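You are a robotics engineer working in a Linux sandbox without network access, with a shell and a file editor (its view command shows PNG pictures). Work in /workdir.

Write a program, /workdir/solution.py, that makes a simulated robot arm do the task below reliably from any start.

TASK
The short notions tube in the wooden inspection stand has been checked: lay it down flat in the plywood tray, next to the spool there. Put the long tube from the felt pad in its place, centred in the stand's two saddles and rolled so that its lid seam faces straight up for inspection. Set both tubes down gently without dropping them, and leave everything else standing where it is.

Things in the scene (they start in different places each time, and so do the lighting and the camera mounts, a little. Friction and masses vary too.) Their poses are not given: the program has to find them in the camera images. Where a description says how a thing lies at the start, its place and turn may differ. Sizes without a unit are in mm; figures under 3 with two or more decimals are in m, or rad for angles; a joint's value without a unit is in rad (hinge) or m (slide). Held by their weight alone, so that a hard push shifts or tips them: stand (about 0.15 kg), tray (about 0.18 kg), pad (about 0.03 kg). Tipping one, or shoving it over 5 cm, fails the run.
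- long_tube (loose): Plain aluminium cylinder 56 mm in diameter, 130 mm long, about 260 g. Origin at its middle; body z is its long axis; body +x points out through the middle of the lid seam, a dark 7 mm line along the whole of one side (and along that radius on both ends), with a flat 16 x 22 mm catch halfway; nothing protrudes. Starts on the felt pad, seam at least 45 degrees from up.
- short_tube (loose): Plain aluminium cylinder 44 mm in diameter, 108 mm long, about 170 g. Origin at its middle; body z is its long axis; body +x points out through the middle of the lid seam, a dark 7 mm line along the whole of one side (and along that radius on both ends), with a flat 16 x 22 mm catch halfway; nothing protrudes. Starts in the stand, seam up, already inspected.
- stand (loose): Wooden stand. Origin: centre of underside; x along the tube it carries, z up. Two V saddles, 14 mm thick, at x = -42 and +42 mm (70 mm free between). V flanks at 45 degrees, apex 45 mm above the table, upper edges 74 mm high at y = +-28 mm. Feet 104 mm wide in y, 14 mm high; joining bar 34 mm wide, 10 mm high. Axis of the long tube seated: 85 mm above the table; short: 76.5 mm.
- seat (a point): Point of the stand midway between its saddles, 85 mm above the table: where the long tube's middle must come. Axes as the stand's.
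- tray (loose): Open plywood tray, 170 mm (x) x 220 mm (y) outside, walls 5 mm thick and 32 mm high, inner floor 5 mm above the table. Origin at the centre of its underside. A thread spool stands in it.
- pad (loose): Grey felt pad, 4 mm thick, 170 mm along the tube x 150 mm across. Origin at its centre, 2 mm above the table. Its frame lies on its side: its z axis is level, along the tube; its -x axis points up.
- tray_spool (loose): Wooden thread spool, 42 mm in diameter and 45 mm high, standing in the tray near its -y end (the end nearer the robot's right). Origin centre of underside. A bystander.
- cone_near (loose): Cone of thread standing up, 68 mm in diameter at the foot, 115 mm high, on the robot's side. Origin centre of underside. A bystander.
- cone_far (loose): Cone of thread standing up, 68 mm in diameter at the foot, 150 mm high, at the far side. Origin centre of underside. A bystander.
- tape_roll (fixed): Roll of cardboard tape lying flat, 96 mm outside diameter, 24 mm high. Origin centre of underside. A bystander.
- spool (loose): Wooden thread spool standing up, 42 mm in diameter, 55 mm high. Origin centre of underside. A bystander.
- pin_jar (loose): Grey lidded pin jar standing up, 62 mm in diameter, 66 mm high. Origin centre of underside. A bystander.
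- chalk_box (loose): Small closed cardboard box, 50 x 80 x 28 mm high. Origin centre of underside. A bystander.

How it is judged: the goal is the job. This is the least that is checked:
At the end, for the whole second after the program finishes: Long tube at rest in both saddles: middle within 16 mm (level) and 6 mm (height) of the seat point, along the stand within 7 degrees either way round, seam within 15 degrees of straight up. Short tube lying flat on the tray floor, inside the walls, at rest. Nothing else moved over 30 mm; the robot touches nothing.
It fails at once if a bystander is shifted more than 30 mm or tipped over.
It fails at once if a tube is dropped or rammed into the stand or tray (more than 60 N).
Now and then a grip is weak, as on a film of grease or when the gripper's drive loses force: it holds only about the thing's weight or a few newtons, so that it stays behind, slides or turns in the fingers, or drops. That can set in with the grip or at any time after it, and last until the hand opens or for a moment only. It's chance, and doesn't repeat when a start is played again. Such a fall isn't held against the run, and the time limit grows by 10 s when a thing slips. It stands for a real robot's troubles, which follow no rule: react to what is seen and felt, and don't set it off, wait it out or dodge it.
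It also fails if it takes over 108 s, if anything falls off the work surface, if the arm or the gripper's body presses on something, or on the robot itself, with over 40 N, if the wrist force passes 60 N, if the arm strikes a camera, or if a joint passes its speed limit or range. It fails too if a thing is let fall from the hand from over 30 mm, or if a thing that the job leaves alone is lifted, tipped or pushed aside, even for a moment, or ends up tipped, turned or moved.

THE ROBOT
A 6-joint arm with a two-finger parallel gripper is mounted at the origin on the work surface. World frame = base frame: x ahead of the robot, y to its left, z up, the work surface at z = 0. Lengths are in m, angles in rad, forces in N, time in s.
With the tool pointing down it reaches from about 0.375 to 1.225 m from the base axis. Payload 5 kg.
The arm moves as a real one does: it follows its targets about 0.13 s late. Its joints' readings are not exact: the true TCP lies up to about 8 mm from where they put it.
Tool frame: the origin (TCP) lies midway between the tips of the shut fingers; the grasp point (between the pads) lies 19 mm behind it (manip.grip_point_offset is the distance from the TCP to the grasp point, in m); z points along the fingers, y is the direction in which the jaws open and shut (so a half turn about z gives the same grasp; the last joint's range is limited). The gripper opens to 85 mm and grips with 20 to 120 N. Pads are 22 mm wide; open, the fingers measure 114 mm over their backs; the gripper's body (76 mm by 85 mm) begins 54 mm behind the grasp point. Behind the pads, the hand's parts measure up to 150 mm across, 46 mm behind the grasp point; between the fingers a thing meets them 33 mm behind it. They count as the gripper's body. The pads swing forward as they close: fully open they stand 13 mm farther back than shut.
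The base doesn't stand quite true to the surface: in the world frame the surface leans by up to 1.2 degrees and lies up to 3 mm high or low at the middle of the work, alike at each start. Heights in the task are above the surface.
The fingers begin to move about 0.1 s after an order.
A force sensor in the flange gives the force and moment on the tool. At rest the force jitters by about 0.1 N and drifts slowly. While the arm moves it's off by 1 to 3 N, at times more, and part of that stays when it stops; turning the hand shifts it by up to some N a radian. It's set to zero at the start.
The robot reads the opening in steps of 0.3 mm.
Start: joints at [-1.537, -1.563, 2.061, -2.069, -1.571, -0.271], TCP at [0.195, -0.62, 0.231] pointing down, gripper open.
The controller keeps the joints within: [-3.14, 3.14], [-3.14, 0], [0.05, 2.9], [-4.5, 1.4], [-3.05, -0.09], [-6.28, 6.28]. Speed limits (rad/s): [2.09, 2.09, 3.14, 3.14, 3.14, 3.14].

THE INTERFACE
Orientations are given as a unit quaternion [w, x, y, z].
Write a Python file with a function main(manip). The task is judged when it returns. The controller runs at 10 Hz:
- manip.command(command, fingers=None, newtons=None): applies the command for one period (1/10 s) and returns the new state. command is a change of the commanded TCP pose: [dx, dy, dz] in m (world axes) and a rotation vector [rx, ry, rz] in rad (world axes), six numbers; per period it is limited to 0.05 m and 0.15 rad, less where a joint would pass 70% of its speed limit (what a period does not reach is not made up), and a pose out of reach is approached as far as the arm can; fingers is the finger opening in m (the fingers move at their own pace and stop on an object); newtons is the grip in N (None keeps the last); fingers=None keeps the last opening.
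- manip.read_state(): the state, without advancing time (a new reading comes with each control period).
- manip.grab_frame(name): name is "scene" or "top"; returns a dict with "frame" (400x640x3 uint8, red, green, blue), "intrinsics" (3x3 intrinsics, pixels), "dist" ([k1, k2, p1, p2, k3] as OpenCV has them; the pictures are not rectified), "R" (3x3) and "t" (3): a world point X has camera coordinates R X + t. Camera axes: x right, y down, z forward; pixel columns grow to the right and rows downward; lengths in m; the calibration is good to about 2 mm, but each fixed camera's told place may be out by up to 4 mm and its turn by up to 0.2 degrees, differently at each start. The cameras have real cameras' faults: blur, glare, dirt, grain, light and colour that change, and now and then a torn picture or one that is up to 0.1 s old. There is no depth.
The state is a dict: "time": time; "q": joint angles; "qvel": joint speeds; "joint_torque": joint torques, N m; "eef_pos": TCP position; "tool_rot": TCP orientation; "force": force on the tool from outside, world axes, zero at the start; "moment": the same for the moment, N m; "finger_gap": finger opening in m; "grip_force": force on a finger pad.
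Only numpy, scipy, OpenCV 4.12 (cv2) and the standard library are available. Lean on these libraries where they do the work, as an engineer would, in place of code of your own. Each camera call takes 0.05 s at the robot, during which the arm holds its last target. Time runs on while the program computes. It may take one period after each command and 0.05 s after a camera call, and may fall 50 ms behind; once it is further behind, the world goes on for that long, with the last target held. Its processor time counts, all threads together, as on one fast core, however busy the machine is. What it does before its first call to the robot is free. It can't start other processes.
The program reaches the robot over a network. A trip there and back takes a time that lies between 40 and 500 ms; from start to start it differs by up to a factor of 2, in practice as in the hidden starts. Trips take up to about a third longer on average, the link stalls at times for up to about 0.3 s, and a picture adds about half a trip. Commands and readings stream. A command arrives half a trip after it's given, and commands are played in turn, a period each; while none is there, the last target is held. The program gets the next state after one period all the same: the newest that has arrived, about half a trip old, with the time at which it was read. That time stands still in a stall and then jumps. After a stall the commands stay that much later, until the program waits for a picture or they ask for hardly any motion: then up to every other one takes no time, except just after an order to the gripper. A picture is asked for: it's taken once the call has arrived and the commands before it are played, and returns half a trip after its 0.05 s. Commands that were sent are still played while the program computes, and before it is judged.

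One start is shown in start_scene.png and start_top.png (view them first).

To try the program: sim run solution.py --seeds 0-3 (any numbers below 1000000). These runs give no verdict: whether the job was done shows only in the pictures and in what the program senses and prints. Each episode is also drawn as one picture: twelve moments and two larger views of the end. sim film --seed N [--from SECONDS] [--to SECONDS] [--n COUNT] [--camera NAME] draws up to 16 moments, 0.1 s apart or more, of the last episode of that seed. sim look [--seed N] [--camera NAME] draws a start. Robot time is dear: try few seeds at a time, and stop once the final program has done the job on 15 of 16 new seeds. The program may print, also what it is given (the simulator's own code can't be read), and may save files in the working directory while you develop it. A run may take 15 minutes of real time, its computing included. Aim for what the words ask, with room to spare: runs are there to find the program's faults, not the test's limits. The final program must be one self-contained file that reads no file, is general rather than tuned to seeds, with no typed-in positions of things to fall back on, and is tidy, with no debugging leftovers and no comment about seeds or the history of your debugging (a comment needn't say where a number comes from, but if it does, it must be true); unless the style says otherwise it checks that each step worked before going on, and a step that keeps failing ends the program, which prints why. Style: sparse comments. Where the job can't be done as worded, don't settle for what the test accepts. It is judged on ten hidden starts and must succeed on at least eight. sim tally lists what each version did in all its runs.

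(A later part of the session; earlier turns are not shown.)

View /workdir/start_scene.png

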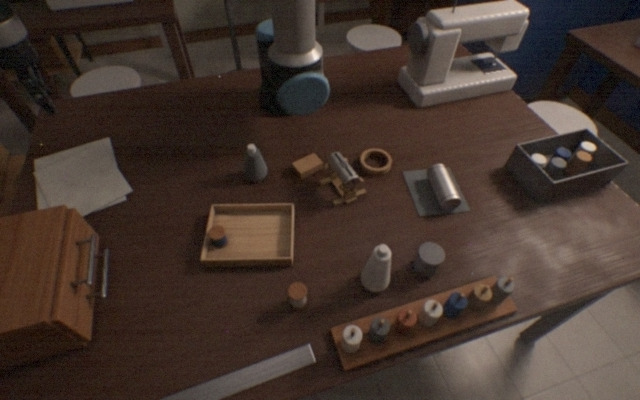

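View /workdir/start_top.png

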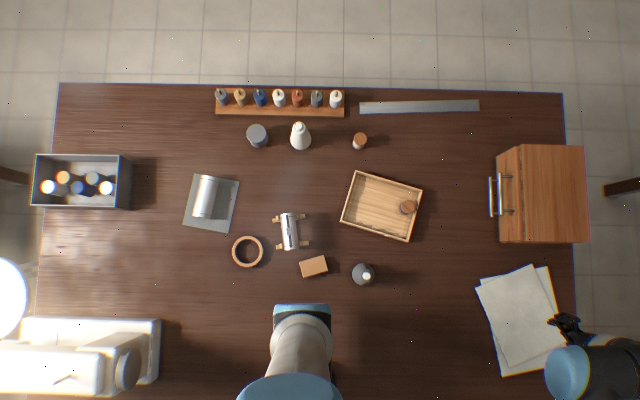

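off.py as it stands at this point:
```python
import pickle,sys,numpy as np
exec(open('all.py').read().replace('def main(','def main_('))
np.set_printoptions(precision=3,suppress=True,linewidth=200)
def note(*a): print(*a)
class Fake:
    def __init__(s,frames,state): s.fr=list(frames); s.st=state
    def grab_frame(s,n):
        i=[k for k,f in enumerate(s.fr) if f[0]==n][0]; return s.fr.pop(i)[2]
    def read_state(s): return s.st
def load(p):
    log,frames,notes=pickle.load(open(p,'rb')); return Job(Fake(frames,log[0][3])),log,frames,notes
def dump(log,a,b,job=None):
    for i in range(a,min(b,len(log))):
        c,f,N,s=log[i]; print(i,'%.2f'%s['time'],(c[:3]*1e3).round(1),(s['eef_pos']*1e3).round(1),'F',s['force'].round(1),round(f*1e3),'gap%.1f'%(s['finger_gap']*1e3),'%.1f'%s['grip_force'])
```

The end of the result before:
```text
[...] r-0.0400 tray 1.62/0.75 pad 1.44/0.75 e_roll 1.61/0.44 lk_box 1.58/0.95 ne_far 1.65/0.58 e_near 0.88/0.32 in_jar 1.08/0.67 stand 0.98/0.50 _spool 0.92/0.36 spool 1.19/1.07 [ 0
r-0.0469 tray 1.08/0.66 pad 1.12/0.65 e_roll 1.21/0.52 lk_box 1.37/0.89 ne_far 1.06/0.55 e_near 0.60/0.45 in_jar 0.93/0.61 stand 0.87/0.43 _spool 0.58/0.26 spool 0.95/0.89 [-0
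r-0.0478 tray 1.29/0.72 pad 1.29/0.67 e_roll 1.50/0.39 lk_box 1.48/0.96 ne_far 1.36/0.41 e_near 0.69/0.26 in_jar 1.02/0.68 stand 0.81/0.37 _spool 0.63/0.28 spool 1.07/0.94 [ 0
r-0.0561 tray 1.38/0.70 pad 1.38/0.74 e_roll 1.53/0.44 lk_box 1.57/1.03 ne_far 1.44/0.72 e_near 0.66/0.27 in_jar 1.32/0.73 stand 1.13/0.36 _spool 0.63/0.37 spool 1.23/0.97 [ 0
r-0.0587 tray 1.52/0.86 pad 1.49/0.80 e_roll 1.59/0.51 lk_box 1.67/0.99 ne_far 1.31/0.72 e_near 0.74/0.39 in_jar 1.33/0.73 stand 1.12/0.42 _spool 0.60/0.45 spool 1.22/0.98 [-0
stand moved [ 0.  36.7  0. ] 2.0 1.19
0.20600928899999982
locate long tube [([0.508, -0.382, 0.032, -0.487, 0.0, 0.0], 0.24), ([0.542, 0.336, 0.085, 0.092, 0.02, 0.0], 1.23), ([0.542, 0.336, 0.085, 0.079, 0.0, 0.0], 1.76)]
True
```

```bash
cd /workdir; (cat run.py inj.py; echo "PLAN={(2,7)}") > runi.py; sim run runi.py --seeds 18 | cut -c1-260; (cat run.py inj.py; echo "PLAN={(2,33)}") > runi.py; sim run runi.py --seeds 19-20 | cut -c1-260
```

```text
seed 18: ran (105.77 s, 2.17 s of it while the program computed)
  peaks (forces smoothed over 0.04 s; joint_speed as a share of its limit): {'wrist_N': 27.28, 'joint_speed': 0.46}
  printed:
    2.3 stand moved [-1.5  1.3  0. ] 0.3 1.38
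    2.3 things {'tray': [0.67, 0.08, 0.14], 'pad': [0.47, -0.16, -0.34], 'stand': [0.47, 0.15, 0.04]} 1 [ 0.466 -0.135  0.032 -0.343  0.     0.   ] 0.97
    14.4 bias [ 0.  -0.9  0.3]
    14.4 step stow_short
    22.9 set down [ 0.   0.  -0.5] 0.0 
    26.5 short in tray [-0.7 -4.2  0. ] 0.92
    26.5 step fetch_long
    the long tube slipped from the fingers
    33.2 stand moved [-0.3 -0.5  0. ] -0.3 1.47
    33.8 locate short tube [([0.668, 0.086, 0.027, 0.142, 0.0, 0.0], 0.9), ([0.67, 0.07, 0.024, 0.122, 0.0, 0.0], 0.63), ([0.472, 0.147, 0.076, -0.066, 0.0, 0.0], 0.63)]
    33.8 locate long tube [([0.466, -0.138, 0.032, -0.348, 0.0, 0.0], 0.95)]
    34.3 step fetch_long
    the long tube slipped from the fingers
    42.1 stand moved [0.  0.2 0. ] 0.0 1.47
    42.1 locate short tube [([0.668, 0.086, 0.027, 0.142, 0.0, 0.0], 0.91)]
    42.2 locate long tube [([0.465, -0.139, 0.032, -0.373, 0.0, 0.0], 0.96)]
    42.6 step fetch_long
    48.5 held seam -116.2 0.41
    48.5 tilts [15. 15.]
    55.2 set down [0.  0.  1.1] 15.0 
    58.5 stand moved [-0.3 -1.2  0. ] -0.3 1.34
    58.5 long in stand [1.5 0.2 0. ] -0.3 1.11
    58.5 seam expected -101.2 seen 73.3 0.14 [(57.8, 0.05), (80.8, 0.14)]
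    58.6 short in tray [-0.7 -4.8  0. ] 0.9
    58.6 step roll_long
    58.6 tilts [ 5. 15.]
    66.8 set down [-0.   0.   1.5] 15.0 
    70.1 stand moved [ 0.2 -1.3  0. ] 0.9 1.36
    70.1 long in stand [-2.  -0.5  0. ] 0.0 1.05
    70.1 seam expected -91.2 seen 62.8 0.11 [(55.2, 0.05), (70.5, 0.08)]
    70.2 short in tray [-0.7 -4.8  0. ] 0.9
    70.2 step roll_long
    70.2 tilts [10. 15.]
    78.2 set down [0.  0.  1.4] 15.0 
    81.5 stand moved [ 0.7 -1.3  0. ] -0.6 1.38
    81.5 long in stand [ 0.2 -0.5  0. ] 0.3 1.08
    81.5 seam expected -86.2 seen 64.8 0.11 [(60.8, 0.04), (69.4, 0.08)]
    81.5 short in tray [-0.7 -4.8  0. ] 0.91
    81.5 step roll_long
    81.5 tilts [ 5. 15.]
    89.7 set down [0.  0.  1.4] 15.0 
    93.0 stand moved [ 0.2 -1.5  0. ] -0.3 1.38
    93.0 long in stand [-1.  -0.5  0. ] 0.0 1.14
    93.0 seam expected -76.2 seen 68.6 0.09 [(-55.2, 0.04), (72.9, 0.07)]
    93.1 short in tray [-0.7 -4.8  0. ] 0.88
    93.1 step roll_long
    93.1 tilts [ 5. 15.]
    101.1 set down [-0.  -0.   1.6] 15.0 
    104.4 stand moved [ 0.2 -1.5  0. ] -0.3 1.4
    104.4 long in stand [-0.  -0.5  0. ] 0.3 1.15
    104.4 seam expected -66.2 seen 72.8 0.08 [(-52.8, 0.05), (78.4, 0.08)]
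    104.4 short in tray [-0.9 -4.6  0. ] 0.91
    104.4 step roll_long
    Stopped: no time left; the seam is -66 degrees from up
    rec data/r-0.0283.pkl
seed 18 drawn, picture: /workdir/pics/film_25_18.png
1 run
seed 19: ran (82.62 s, 1.72 s of it while the program computed)
  peaks (forces smoothed over 0.04 s; joint_speed as a share of its limit): {'wrist_N': 27.74, 'joint_speed': 0.47}
  printed:
    2.4 stand moved [-1.5  1.5  0. ] 0.3 1.15
    2.4 things {'tray': [0.55, -0.38, -0.03], 'pad': [0.47, -0.09, -0.41], 'stand': [0.57, 0.31, 0.03]} 0 [ 0.465 -0.089  0.032 -0.417  0.     0.   ] 1.76
    17.6 bias [-0.   1.  -7.7]
    17.6 step stow_short
    28.5 set down [ 0.   0.  -0.5] 0.0 
    32.2 short in tray [-2.5 -1.7  0. ] 1.41
    32.2 step fetch_long
    the long tube slipped from the fingers
    39.2 stand moved [-0.2  1.3  0. ] 0.0 1.01
    39.3 locate short tube [([0.55, -0.363, 0.027, -0.044, 0.0, 0.0], 1.5)]
    39.3 locate long tube [([0.465, -0.089, 0.032, -0.417, 0.0, 0.0], 1.77)]
    39.9 step fetch_long
    the long tube slipped from the fingers
    48.1 stand moved [ 0.2 -0.   0. ] 0.0 1.01
    48.2 locate short tube [([0.55, -0.363, 0.027, -0.049, 0.0, 0.0], 1.5)]
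    48.3 locate long tube [([0.465, -0.089, 0.032, -0.417, 0.0, 0.0], 1.78)]
    48.8 step fetch_long
    54.9 held seam 162.3 0.53
    54.9 tilts [-50.  60.]
    62.9 set down [ 0.  -0.  -0.3] -50.0 
    66.0 stand moved [-0.8  2.   0. ] 0.9 1.39
    66.0 long in stand [1.5 0.6 0. ] -0.3 1.73
    66.0 seam expected 112.3 seen 98.0 0.07 [(64.9, 0.01), (98.0, 0.07)]
    66.1 short in tray [-2.6 -0.7  0. ] 1.49
    66.1 step roll_long
    66.1 tilts [-50.  60.]
    77.9 set down [0.  0.  1.1] -50.0 
    81.2 stand moved [0. 1. 0.] -0.9 1.4
    81.2 long in stand [ 0.7 -0.3  0. ] 0.0 1.74
    81.2 seam expected 2.3 seen 4.8 0.91 [(5.2, 0.59), (4.1, 0.33)]
    81.2 short in tray [-2.6 -0.7  0. ] 1.48
    81.2 step None
    Done: the short tube is in the tray, the long tube's seam 5 degrees from up.
    rec data/r-0.0402.pkl
seed 20: stopped at 51.88 s: the force at the wrist passed 60 N (51.88 s, 2.5 s of it while the program computed)
  peaks (forces smoothed over 0.04 s; joint_speed as a share of its limit): {'wrist_N': 62.01, 'joint_speed': 0.45}
  printed:
    2.7 stand moved [3.1 1.7 0. ] 0.0 1.17
    2.8 things {'tray': [0.5, -0.03, -0.14], 'pad': [0.55, -0.33, -0.14], 'stand': [0.52, 0.2, 0.29]} 3 [ 0.561 -0.35   0.032 -0.147  0.     0.   ] 1.18
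    15.5 bias [-1.3  4.2 -1.8]
    15.5 step stow_short
    25.1 set down [ 0.   0.  -0.9] 0.0 
    29.1 short in tray [-0.2 -3.3  0. ] 1.06
    29.1 step fetch_long
    34.0 held seam -104.1 0.53
    34.0 tilts [-60. -60.]
    INJECT 35.3 [ 0.554 -0.209  0.129]
    the long tube slipped from the fingers
    41.1 stand moved [-0.2 -0.7  0. ] 0.0 1.34
    41.8 locate short tube [([0.518, -0.0, 0.027, -0.197, 0.0, 0.0], 0.37), ([0.457, 0.028, 0.046, 1.404, -0.08, 0.0], 0.79), ([0.52, 0.197, 0.076, 0.187, 0.0, 0.0], 0.55)]
    42.4 locate long tube [([0.558, -0.367, 0.032, -0.147, 0.0, 0.0], 0.48), ([0.53, -0.078, 0.044, -1.139, -0.14, 0.0], 0.87), ([0.525, 0.204, 0.085, 0.297, 0.0, 0.0], 0.42)]
    43.0 step stow_short
    rec data/r-0.0480.pkl
seed 19 drawn, picture: /workdir/pics/film_27_19.png
seed 20 drawn, picture: /workdir/pics/film_27_20.png
2 run
```

```bash
cd /workdir; python3 - <<'E'
from off import *
for p,ws in (('-0.0283',[(27.8,30.6),(44.5,47)]),('-0.0402',[(33.8,36.6),(50.5,53.5)]),('-0.0480',[(49.8,52)])):
  j,log,fr,no=load('data/r%s.pkl'%p); print(j.lookalikes, j.origin, j.axes[2])
  t=np.array([l[3]['time'] for l in log])
  for a,b in ws: print(); dump(log,np.searchsorted(t,a),np.searchsorted(t,b))
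E
```

View /workdir/pics/film_27_20.png

```text
stand moved [-1.5  1.3  0. ] 0.3 1.38
things {'tray': [0.67, 0.08, 0.14], 'pad': [0.47, -0.16, -0.34], 'stand': [0.47, 0.15, 0.04]} 1 [ 0.466 -0.135  0.032 -0.343  0.     0.   ] 0.97
[('cone_near', array([ 0.524,  0.118,  0.   , -1.571,  0.   ,  0.   ]))] [ 0.     0.    -0.011] [0.015 0.002 1.   ]

244 27.83 [ 0.1  0.  -5.9] [ 465.9 -136.3   36.8] F [ 0.4 -2.2  0.4] 85 gap84.9 0.0
245 27.95 [ 0.   0.  -3.4] [ 465.9 -136.2   26.4] F [ 0.8 -2.1 -0.9] 85 gap84.9 0.0
246 28.04 [ 0.   0.  -1.1] [ 466.  -136.2   20.1] F [-0.2 -2.8  0.1] 85 gap84.9 0.0
247 28.14 [0. 0. 0.] [ 466.  -136.2   15.5] F [ 0.  -2.3 -0.3] 85 gap84.9 0.0
248 28.23 [0. 0. 0.] [ 466.  -136.2   13.5] F [ 0.2 -2.8  0.2] 85 gap84.9 0.0
249 28.35 [0. 0. 0.] [ 466.1 -136.2   12.4] F [ 0.2 -2.5  0.4] 78 gap84.9 0.0
250 28.44 [0. 0. 0.] [ 466.1 -136.2   12.3] F [ 0.2 -2.7  0. ] 71 gap84.9 0.0
251 28.55 [0. 0. 0.] [ 466.1 -136.2   12.3] F [ 0.1 -2.8  0.4] 64 gap78.1 0.0
252 28.65 [0. 0. 0.] [ 466.1 -136.2   12.3] F [ 0.3 -2.7  0.3] 57 gap71.3 0.0
253 28.73 [0. 0. 0.] [ 466.1 -136.2   12.3] F [ 0.3 -2.5  0.2] 50 gap64.4 0.0
254 28.85 [0. 0. 0.] [ 466.1 -136.2   12.3] F [ 0.4 -2.7  0.1] 0 gap57.0 0.0
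255 28.93 [0. 0. 0.] [ 466.3 -136.3   12.4] F [-1.1 -2.   6.2] 0 gap55.2 25.2
256 29.04 [0. 0. 0.] [ 466.3 -136.3   12.4] F [-0.8 -1.8  5.6] 0 gap55.2 25.3
257 29.14 [-0.  -0.   1.2] [ 466.3 -136.3   12.4] F [ 0.5 -2.7  2.5] 0 gap55.2 26.4
258 29.24 [-0.1 -0.   3.7] [ 466.2 -136.3   12.4] F [ 0.4 -3.1 -0.9] 0 gap55.5 10.0
259 29.35 [-0.1 -0.   6.2] [ 466.  -136.2   13.3] F [ 0.5 -3.  -0.5] 0 gap55.5 9.5
260 29.44 [-0.1 -0.   8.7] [ 465.9 -136.2   15.8] F [ 0.7 -2.4 -2.5] 0 gap55.5 9.0
261 29.53 [ 0.5 -0.1  9.9] [ 465.9 -136.2   20.4] F [ 0.6 -1.9 -2.4] 0 gap55.5 8.1
262 29.65 [ 2.4 -0.4  9.5] [ 465.9 -136.3   29.1] F [ 0.1 -2.   1.3] 0 gap54.4 6.0
263 29.75 [ 5.1 -0.8  9. ] [ 466.7 -136.6   38.5] F [-0.3 -2.6  7.9] 0 gap47.5 9.5
264 29.84 [-0.2  0.   1.9] [ 468.9 -137.3   47.6] F [-0.8 -3.1 10.4] 80 gap35.0 7.3
265 29.95 [-0.5  0.1  5.6] [ 472.  -137.4   56.4] F [ 0.5 -3.1  0.4] 80 gap17.8 0.0
266 30.05 [-0.8  0.2  9.3] [ 473.1 -137.4   61. ] F [ 0.8 -3.2 -1.5] 80 gap23.5 0.0
267 30.15 [-1.1  0.3 13.1] [ 473.1 -137.3   65.8] F [ 0.7 -3.1 -1.5] 80 gap38.3 0.0
268 30.23 [-3.2 -3.5 13.9] [ 472.8 -137.3   71.2] F [ 0.8 -2.7 -0.6] 80 gap49.3 0.0
269 30.35 [ -7.1 -11.   11.9] [ 471.6 -137.3   84.6] F [ 0.5 -2.2 -1. ] 80 gap67.7 0.0
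270 30.41 [-11.  -18.6   9.9] [ 470.5 -138.2   92.1] F [ 0.3 -1.9 -0.7] 80 gap75.7 0.0
271 30.53 [-14.9 -26.1   7.9] [ 465.  -145.9  108.2] F [-1.  -2.2 -0. ] 80 gap79.9 0.0

376 44.55 [ 7.8 13.9 -9.9] [ 432.8 -197.6   90.6] F [ 0.1 -2.7  0. ] 85 gap84.9 0.0
377 44.65 [ 3.8  6.6 -9.9] [ 445.7 -173.9   80.8] F [ 0.8 -2.4  0.6] 85 gap84.9 0.0
378 44.74 [  0.9   1.5 -10. ] [ 454.5 -157.8   71.8] F [ 2.  -2.   1.1] 85 gap84.9 0.0
379 44.84 [  0.1   0.  -10. ] [ 460.5 -146.9   61.9] F [ 0.9 -2.   0.1] 85 gap84.9 0.0
380 44.95 [ 0.1  0.  -9.3] [ 463.4 -141.7   51.1] F [ 0.3 -2.6 -0.2] 85 gap84.9 0.0
381 45.05 [ 0.1  0.  -7.3] [ 464.3 -140.3   41.2] F [-0.1 -3.   0.7] 85 gap84.9 0.0
382 45.15 [ 0.1  0.  -4.8] [ 464.6 -140.    31.7] F [ 0.5 -2.8  0.2] 85 gap84.9 0.0
383 45.24 [ 0.   0.  -2.3] [ 464.6 -139.9   24.3] F [ 1.3 -3.4  0.6] 85 gap84.9 0.0
384 45.34 [ 0.   0.  -0.5] [ 464.7 -139.8   18.2] F [ 0.3 -3.3  0.9] 85 gap84.9 0.0
385 45.45 [0. 0. 0.] [ 464.7 -139.8   14.3] F [-0.5 -2.5  0.3] 85 gap84.9 0.0
386 45.53 [0. 0. 0.] [ 464.7 -139.8   12.9] F [ 0.5 -2.7 -0.2] 85 gap84.9 0.0
387 45.65 [0. 0. 0.] [ 464.8 -139.8   12.3] F [ 0.3 -2.5 -0.1] 78 gap84.9 0.0
388 45.73 [0. 0. 0.] [ 464.8 -139.8   12.3] F [ 0.3 -2.6  0.3] 71 gap84.9 0.0
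389 45.85 [0. 0. 0.] [ 464.8 -139.8   12.2] F [ 0.2 -2.5  0.2] 64 gap78.1 0.0
390 45.94 [0. 0. 0.] [ 464.8 -139.8   12.2] F [ 0.1 -2.4  0. ] 57 gap71.6 0.0
391 46.02 [0. 0. 0.] [ 464.8 -139.9   12.2] F [ 0.3 -2.6 -0.1] 50 gap65.3 0.0
392 46.15 [0. 0. 0.] [ 464.8 -139.8   12.2] F [ 0.1 -2.7  0.3] 0 gap57.3 0.0
393 46.25 [0. 0. 0.] [ 465.  -140.    12.4] F [-0.8 -1.9  4.7] 0 gap55.2 25.5
394 46.35 [0. 0. 0.] [ 465.  -140.    12.4] F [-0.7 -2.3  4.5] 0 gap55.2 25.6
395 46.45 [-0.  -0.   1.2] [ 465.  -140.    12.4] F [-0.7 -2.1  4.4] 0 gap55.2 25.6
396 46.54 [-0.1 -0.   3.7] [ 465.  -140.    12.4] F [ 0.2 -2.6  2.2] 0 gap55.2 26.0
397 46.64 [-0.1 -0.   6.2] [ 464.7 -139.8   12.9] F [ 0.3 -2.6 -3.3] 0 gap55.2 27.0
398 46.75 [-0.1 -0.   8.7] [ 464.5 -139.7   15.7] F [ 0.4 -2.9 -4.1] 0 gap55.2 27.0
399 46.85 [ 0.5 -0.1  9.9] [ 464.4 -139.7   20.7] F [ 1.2 -2.6 -3.7] 0 gap55.2 27.0
400 46.94 [ 2.4 -0.4  9.4] [ 464.4 -139.7   27.5] F [ 0.6 -2.8 -3.9] 0 gap55.2 27.1
stand moved [-1.5  1.5  0. ] 0.3 1.15
things {'tray': [0.55, -0.38, -0.03], 'pad': [0.47, -0.09, -0.41], 'stand': [0.57, 0.31, 0.03]} 0 [ 0.465 -0.089  0.032 -0.417  0.     0.   ] 1.76
[] [ 0.     0.    -0.002] [0.013 0.004 1.   ]

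300 33.86 [0. 0. 0.] [464.9 -88.   13.4] F [-0.3  0.6 -0.5] 85 gap84.9 0.0
301 33.96 [0. 0. 0.] [465.  -88.   12.2] F [-0.5  0.1 -0.2] 78 gap84.9 0.0
302 34.06 [0. 0. 0.] [465.  -88.1  12. ] F [-0.3  0.4 -0.4] 71 gap84.9 0.0
303 34.14 [0. 0. 0.] [465.  -88.1  11.9] F [-0.3  0.3 -0.7] 64 gap82.6 0.0
304 34.26 [0. 0. 0.] [465.1 -88.1  11.9] F [-0.3  0.1 -0.4] 57 gap73.4 0.0
305 34.36 [0. 0. 0.] [465.  -88.1  11.9] F [-0.3  0.3 -0.5] 50 gap66.5 0.0
306 34.44 [0. 0. 0.] [465.  -88.1  11.9] F [-0.2  0.4 -0.5] 0 gap61.5 0.0
307 34.53 [0. 0. 0.] [465.1 -88.1  11.9] F [-1.   2.1  6.8] 0 gap55.5 7.2
308 34.66 [0. 0. 0.] [465.3 -88.2  12.1] F [-1.3  1.   5.7] 0 gap55.2 25.2
309 34.75 [0. 0. 0.] [465.2 -88.2  12.1] F [ 0.1 -0.1  1.9] 0 gap55.2 26.7
310 34.87 [-0.  -0.   1.2] [465.1 -88.1  12. ] F [ 0.2 -0.3 -0.2] 0 gap55.8 6.4
311 34.96 [-0.  -0.   3.7] [465.1 -88.1  12. ] F [ 0.3 -0.2 -0. ] 0 gap55.8 6.2
312 35.05 [-0.1 -0.   6.2] [465.  -88.1  12.3] F [-0.5 -0.2 -0.8] 0 gap55.8 6.1
313 35.15 [-0.1 -0.   8.7] [464.9 -88.   14.1] F [-0.7  0.5 -1. ] 0 gap55.8 5.9
314 35.25 [ 0.5 -0.2  9.9] [464.9 -88.1  18.1] F [-1.4  1.2 -2.4] 0 gap55.8 5.4
315 35.37 [ 2.4 -0.6  9.5] [464.8 -88.1  25.9] F [-0.  -0.1 -1.5] 0 gap55.5 3.4
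316 35.46 [ 5.  -1.2  9. ] [465.1 -88.3  34. ] F [-0.9  0.2  2.6] 0 gap52.0 5.9
317 35.55 [ 7.6 -1.7  8.6] [466.5 -88.8  42.9] F [-0.3 -0.1  6.8] 0 gap43.1 6.4
318 35.66 [-0.3  0.1  1.9] [469.9 -89.7  53.1] F [ 0.1  0.2 -1.1] 80 gap26.4 0.0
319 35.77 [-0.8  0.3  5.6] [475.7 -90.9  62.3] F [-0.6  0.2 -0.6] 80 gap8.9 0.0
320 35.86 [-1.4  0.4  9.3] [478.8 -91.5  67.6] F [-0.8  0.2 -1.3] 80 gap5.9 0.0
321 35.95 [-1.9  0.6 13. ] [479.3 -91.5  71.6] F [-1.1  0.4 -0.4] 80 gap19.6 0.0
322 36.07 [-3.9 -3.2 13.7] [478.6 -91.3  79.3] F [-0.9  1.2 -1.7] 80 gap36.8 0.0
323 36.16 [ -7.3 -11.1  11.3] [477.4 -91.   88.7] F [-0.5  0.6 -1.9] 80 gap50.5 0.0
324 36.25 [-10.8 -18.9   9. ] [475.2 -91.8 100.1] F [-1.5  1.8 -0.1] 80 gap64.2 0.0
325 36.36 [-14.3 -26.8   6.7] [470.1 -97.7 113.7] F [ 0.3  1.7 -1.3] 80 gap78.7 0.0
326 36.45 [-16.  -30.7   5.5] [ 463.  -109.2  123.7] F [ 0.7  1.  -0.9] 80 gap79.9 0.0
327 36.55 [-16.  -30.7   5.5] [ 452.  -129.   132.5] F [-0.4  1.4 -1.1] 80 gap79.9 0.0

432 50.52 [15.3 30.3 -8.7] [ 384.1 -248.8  117.5] F [-1.3 -0.3 -0.8] 85 gap84.9 0.0
433 50.62 [14.5 28.5 -8.7] [ 399.4 -218.6  109. ] F [-1.1 -1.4 -0.3] 85 gap84.9 0.0
434 50.73 [11.7 23.  -9. ] [ 414.8 -188.5  100.4] F [ 0.9 -0.2 -1.1] 85 gap84.9 0.0
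435 50.83 [ 7.9 15.5 -9.3] [ 429.6 -159.    91.7] F [-0.6  1.  -0.8] 85 gap84.9 0.0
436 50.92 [ 4.1  7.9 -9.6] [ 442.8 -132.7   82.9] F [ 0.3 -0.8 -0.6] 85 gap84.9 0.0
437 51.02 [ 1.2  2.1 -9.9] [ 453.  -112.    73.8] F [-0.7  2.   0.9] 85 gap84.9 0.0
438 51.12 [  0.1   0.  -10. ] [459.2 -99.4  65.2] F [0.5 0.5 0.6] 85 gap84.9 0.0
439 51.23 [ 0.1  0.  -9.4] [463.1 -91.6  54.7] F [ 0.5  0.3 -0.8] 85 gap84.9 0.0
440 51.32 [ 0.1  0.  -7.6] [464.3 -89.3  45.6] F [-0.3  0.8  0.4] 85 gap84.9 0.0
441 51.42 [ 0.1  0.  -5.1] [464.8 -88.6  35.1] F [-0.8 -0.4  0.4] 85 gap84.9 0.0
442 51.52 [ 0.   0.  -2.6] [464.9 -88.4  26.3] F [-1.   0.7 -0.8] 85 gap84.9 0.0
443 51.62 [ 0.   0.  -0.7] [464.9 -88.4  20. ] F [-0.5 -0.4 -0.4] 85 gap84.9 0.0
444 51.73 [0. 0. 0.] [464.9 -88.3  14.8] F [-0.4 -0.1 -1. ] 85 gap84.9 0.0
445 51.77 [0. 0. 0.] [464.9 -88.3  13.9] F [-0.7 -0.  -0.6] 85 gap84.9 0.0
446 51.77 [0. 0. 0.] [464.9 -88.3  13.9] F [-0.7 -0.  -0.6] 85 gap84.9 0.0
447 52.03 [0. 0. 0.] [465.  -88.3  11.9] F [-1.   0.7 -0.7] 85 gap84.9 0.0
448 52.12 [0. 0. 0.] [465.  -88.3  11.9] F [-1.   0.9 -0.4] 78 gap84.9 0.0
449 52.23 [0. 0. 0.] [465.1 -88.3  11.9] F [-0.7  0.5 -0.6] 71 gap84.9 0.0
450 52.33 [0. 0. 0.] [465.1 -88.3  11.9] F [-0.7  0.8 -0.4] 64 gap78.7 0.0
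451 52.42 [0. 0. 0.] [465.  -88.3  11.9] F [-0.8  0.9 -0.9] 57 gap71.9 0.0
452 52.52 [0. 0. 0.] [465.  -88.3  11.9] F [-0.8  0.9 -0.7] 50 gap64.7 0.0
453 52.62 [0. 0. 0.] [465.1 -88.3  11.9] F [-0.7  0.8 -0.9] 0 gap58.2 0.0
454 52.73 [0. 0. 0.] [465.2 -88.5  12. ] F [-2.   1.9  5.8] 0 gap55.2 25.2
455 52.83 [0. 0. 0.] [465.2 -88.4  12.1] F [-1.7  1.4  4.9] 0 gap55.2 25.3
456 52.92 [-0.  -0.   1.2] [465.2 -88.4  12.1] F [-1.7  1.2  5.2] 0 gap55.2 25.3
457 53.02 [-0.  -0.   3.7] [465.2 -88.4  12.1] F [-1.7  1.1  4.2] 0 gap55.2 25.5
458 53.12 [-0.1 -0.   6.2] [465.  -88.3  12.4] F [-0.8  0.9 -3.7] 0 gap55.2 27.0
459 53.23 [-0.1 -0.   8.7] [464.8 -88.2  14.8] F [-0.6  0.1 -4. ] 0 gap55.2 27.0
460 53.33 [ 0.5 -0.2  9.9] [464.7 -88.2  18.9] F [-0.9  0.2 -4.3] 0 gap55.2 27.0
461 53.42 [ 2.4 -0.6  9.5] [464.6 -88.3  25.8] F [-0.6 -0.5 -4.5] 0 gap55.2 27.0
stand moved [3.1 1.7 0. ] 0.0 1.17
things {'tray': [0.5, -0.03, -0.14], 'pad': [0.55, -0.33, -0.14], 'stand': [0.52, 0.2, 0.29]} 3 [ 0.561 -0.35   0.032 -0.147  0.     0.   ] 1.18
[('cone_near', array([ 0.515,  0.156,  0.   , -1.571,  0.   ,  0.   ])), ('spool', array([ 0.893, -0.084,  0.   , -1.571,  0.   ,  0.   ])), ('spool', array([ 0.893,  0.1  ,  0.   , -1.571,  0.   ,  0.   ]))] [ 0.    -0.    -0.011] [ 0.021 -0.002  1.   ]

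418 49.81 [ 2.5 -3.5 -0.9] [473.4   7.3  65.5] F [-3.3 -7.7 -0.2] 0 gap40.7 24.8
419 49.91 [ 2.5 -3.5 -0.9] [475.9   3.8  64.7] F [-4.9 -6.7 -1.1] 0 gap40.7 24.9
420 50.01 [ 2.5 -3.5 -0.9] [478.3   0.3  63.8] F [-4.4 -5.9 -1. ] 0 gap40.7 24.9
421 50.10 [ 2.5 -3.5 -0.9] [480.6  -3.   63. ] F [-4.  -4.6 -1.4] 0 gap40.7 24.9
422 50.20 [ 2.1 -3.  -1.5] [483.1  -6.5  62.1] F [-4.9 -4.7 -1.2] 0 gap40.7 24.9
423 50.28 [ 1.6 -2.1 -2.8] [485.2  -9.4  61.4] F [-4.3 -3.3 -1. ] 0 gap40.7 24.9
424 50.41 [ 1.  -1.3 -4.1] [488.2 -13.6  60.2] F [-4.8 -3.  -1.5] 0 gap40.7 24.9
425 50.51 [ 0.4 -0.4 -5.4] [490.4 -16.6  58.5] F [-5.  -3.5 -0.8] 0 gap40.7 24.9
426 50.61 [ 0.1 -0.  -5.4] [492.  -18.7  55.8] F [-4.3 -3.9 -0.6] 0 gap40.7 24.9
427 50.71 [ 0.1 -0.  -4. ] [493.  -20.1  51.8] F [-4.2 -2.8 -0.5] 0 gap40.7 24.9
428 50.81 [ 0.1 -0.  -2.5] [493.5 -20.7  46.8] F [-4.  -2.9 -0.2] 0 gap40.7 25.2
429 50.91 [ 0. -0. -1.] [494.1 -21.   42.1] F [-4.1  0.9 13.4] 0 gap40.7 32.7
430 51.01 [ 0.  -0.  -0.1] [494.5 -21.1  38.4] F [-3.4 -0.7  7.3] 0 gap40.7 29.3
431 51.10 [0. 0. 0.] [494.  -21.   35.6] F [-3.8 -3.2 -0.5] 0 gap40.7 25.3
432 51.20 [ 0.  -0.  -0.5] [493.9 -20.9  34.2] F [-4.2 -3.   0.5] 0 gap40.7 25.6
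433 51.31 [ 0.  -0.  -1.5] [493.8 -20.9  33.7] F [-4.2 -2.9  0.9] 0 gap40.7 25.8
434 51.41 [ 0.1 -0.  -2.5] [493.9 -20.9  33.5] F [-4.2 -3.   1.1] 0 gap40.7 25.8
435 51.51 [ 0.1 -0.  -3.1] [493.9 -20.9  32.9] F [-4.5 -2.6  0.8] 0 gap40.7 25.8
436 51.61 [ 0.1 -0.  -2.7] [494.  -20.9  31.4] F [-4.2 -2.9  0.7] 0 gap40.7 25.7
437 51.71 [ 0.  -0.  -1.7] [494.  -20.9  29.1] F [-5.6 -3.3  1.5] 0 gap40.7 25.9
```

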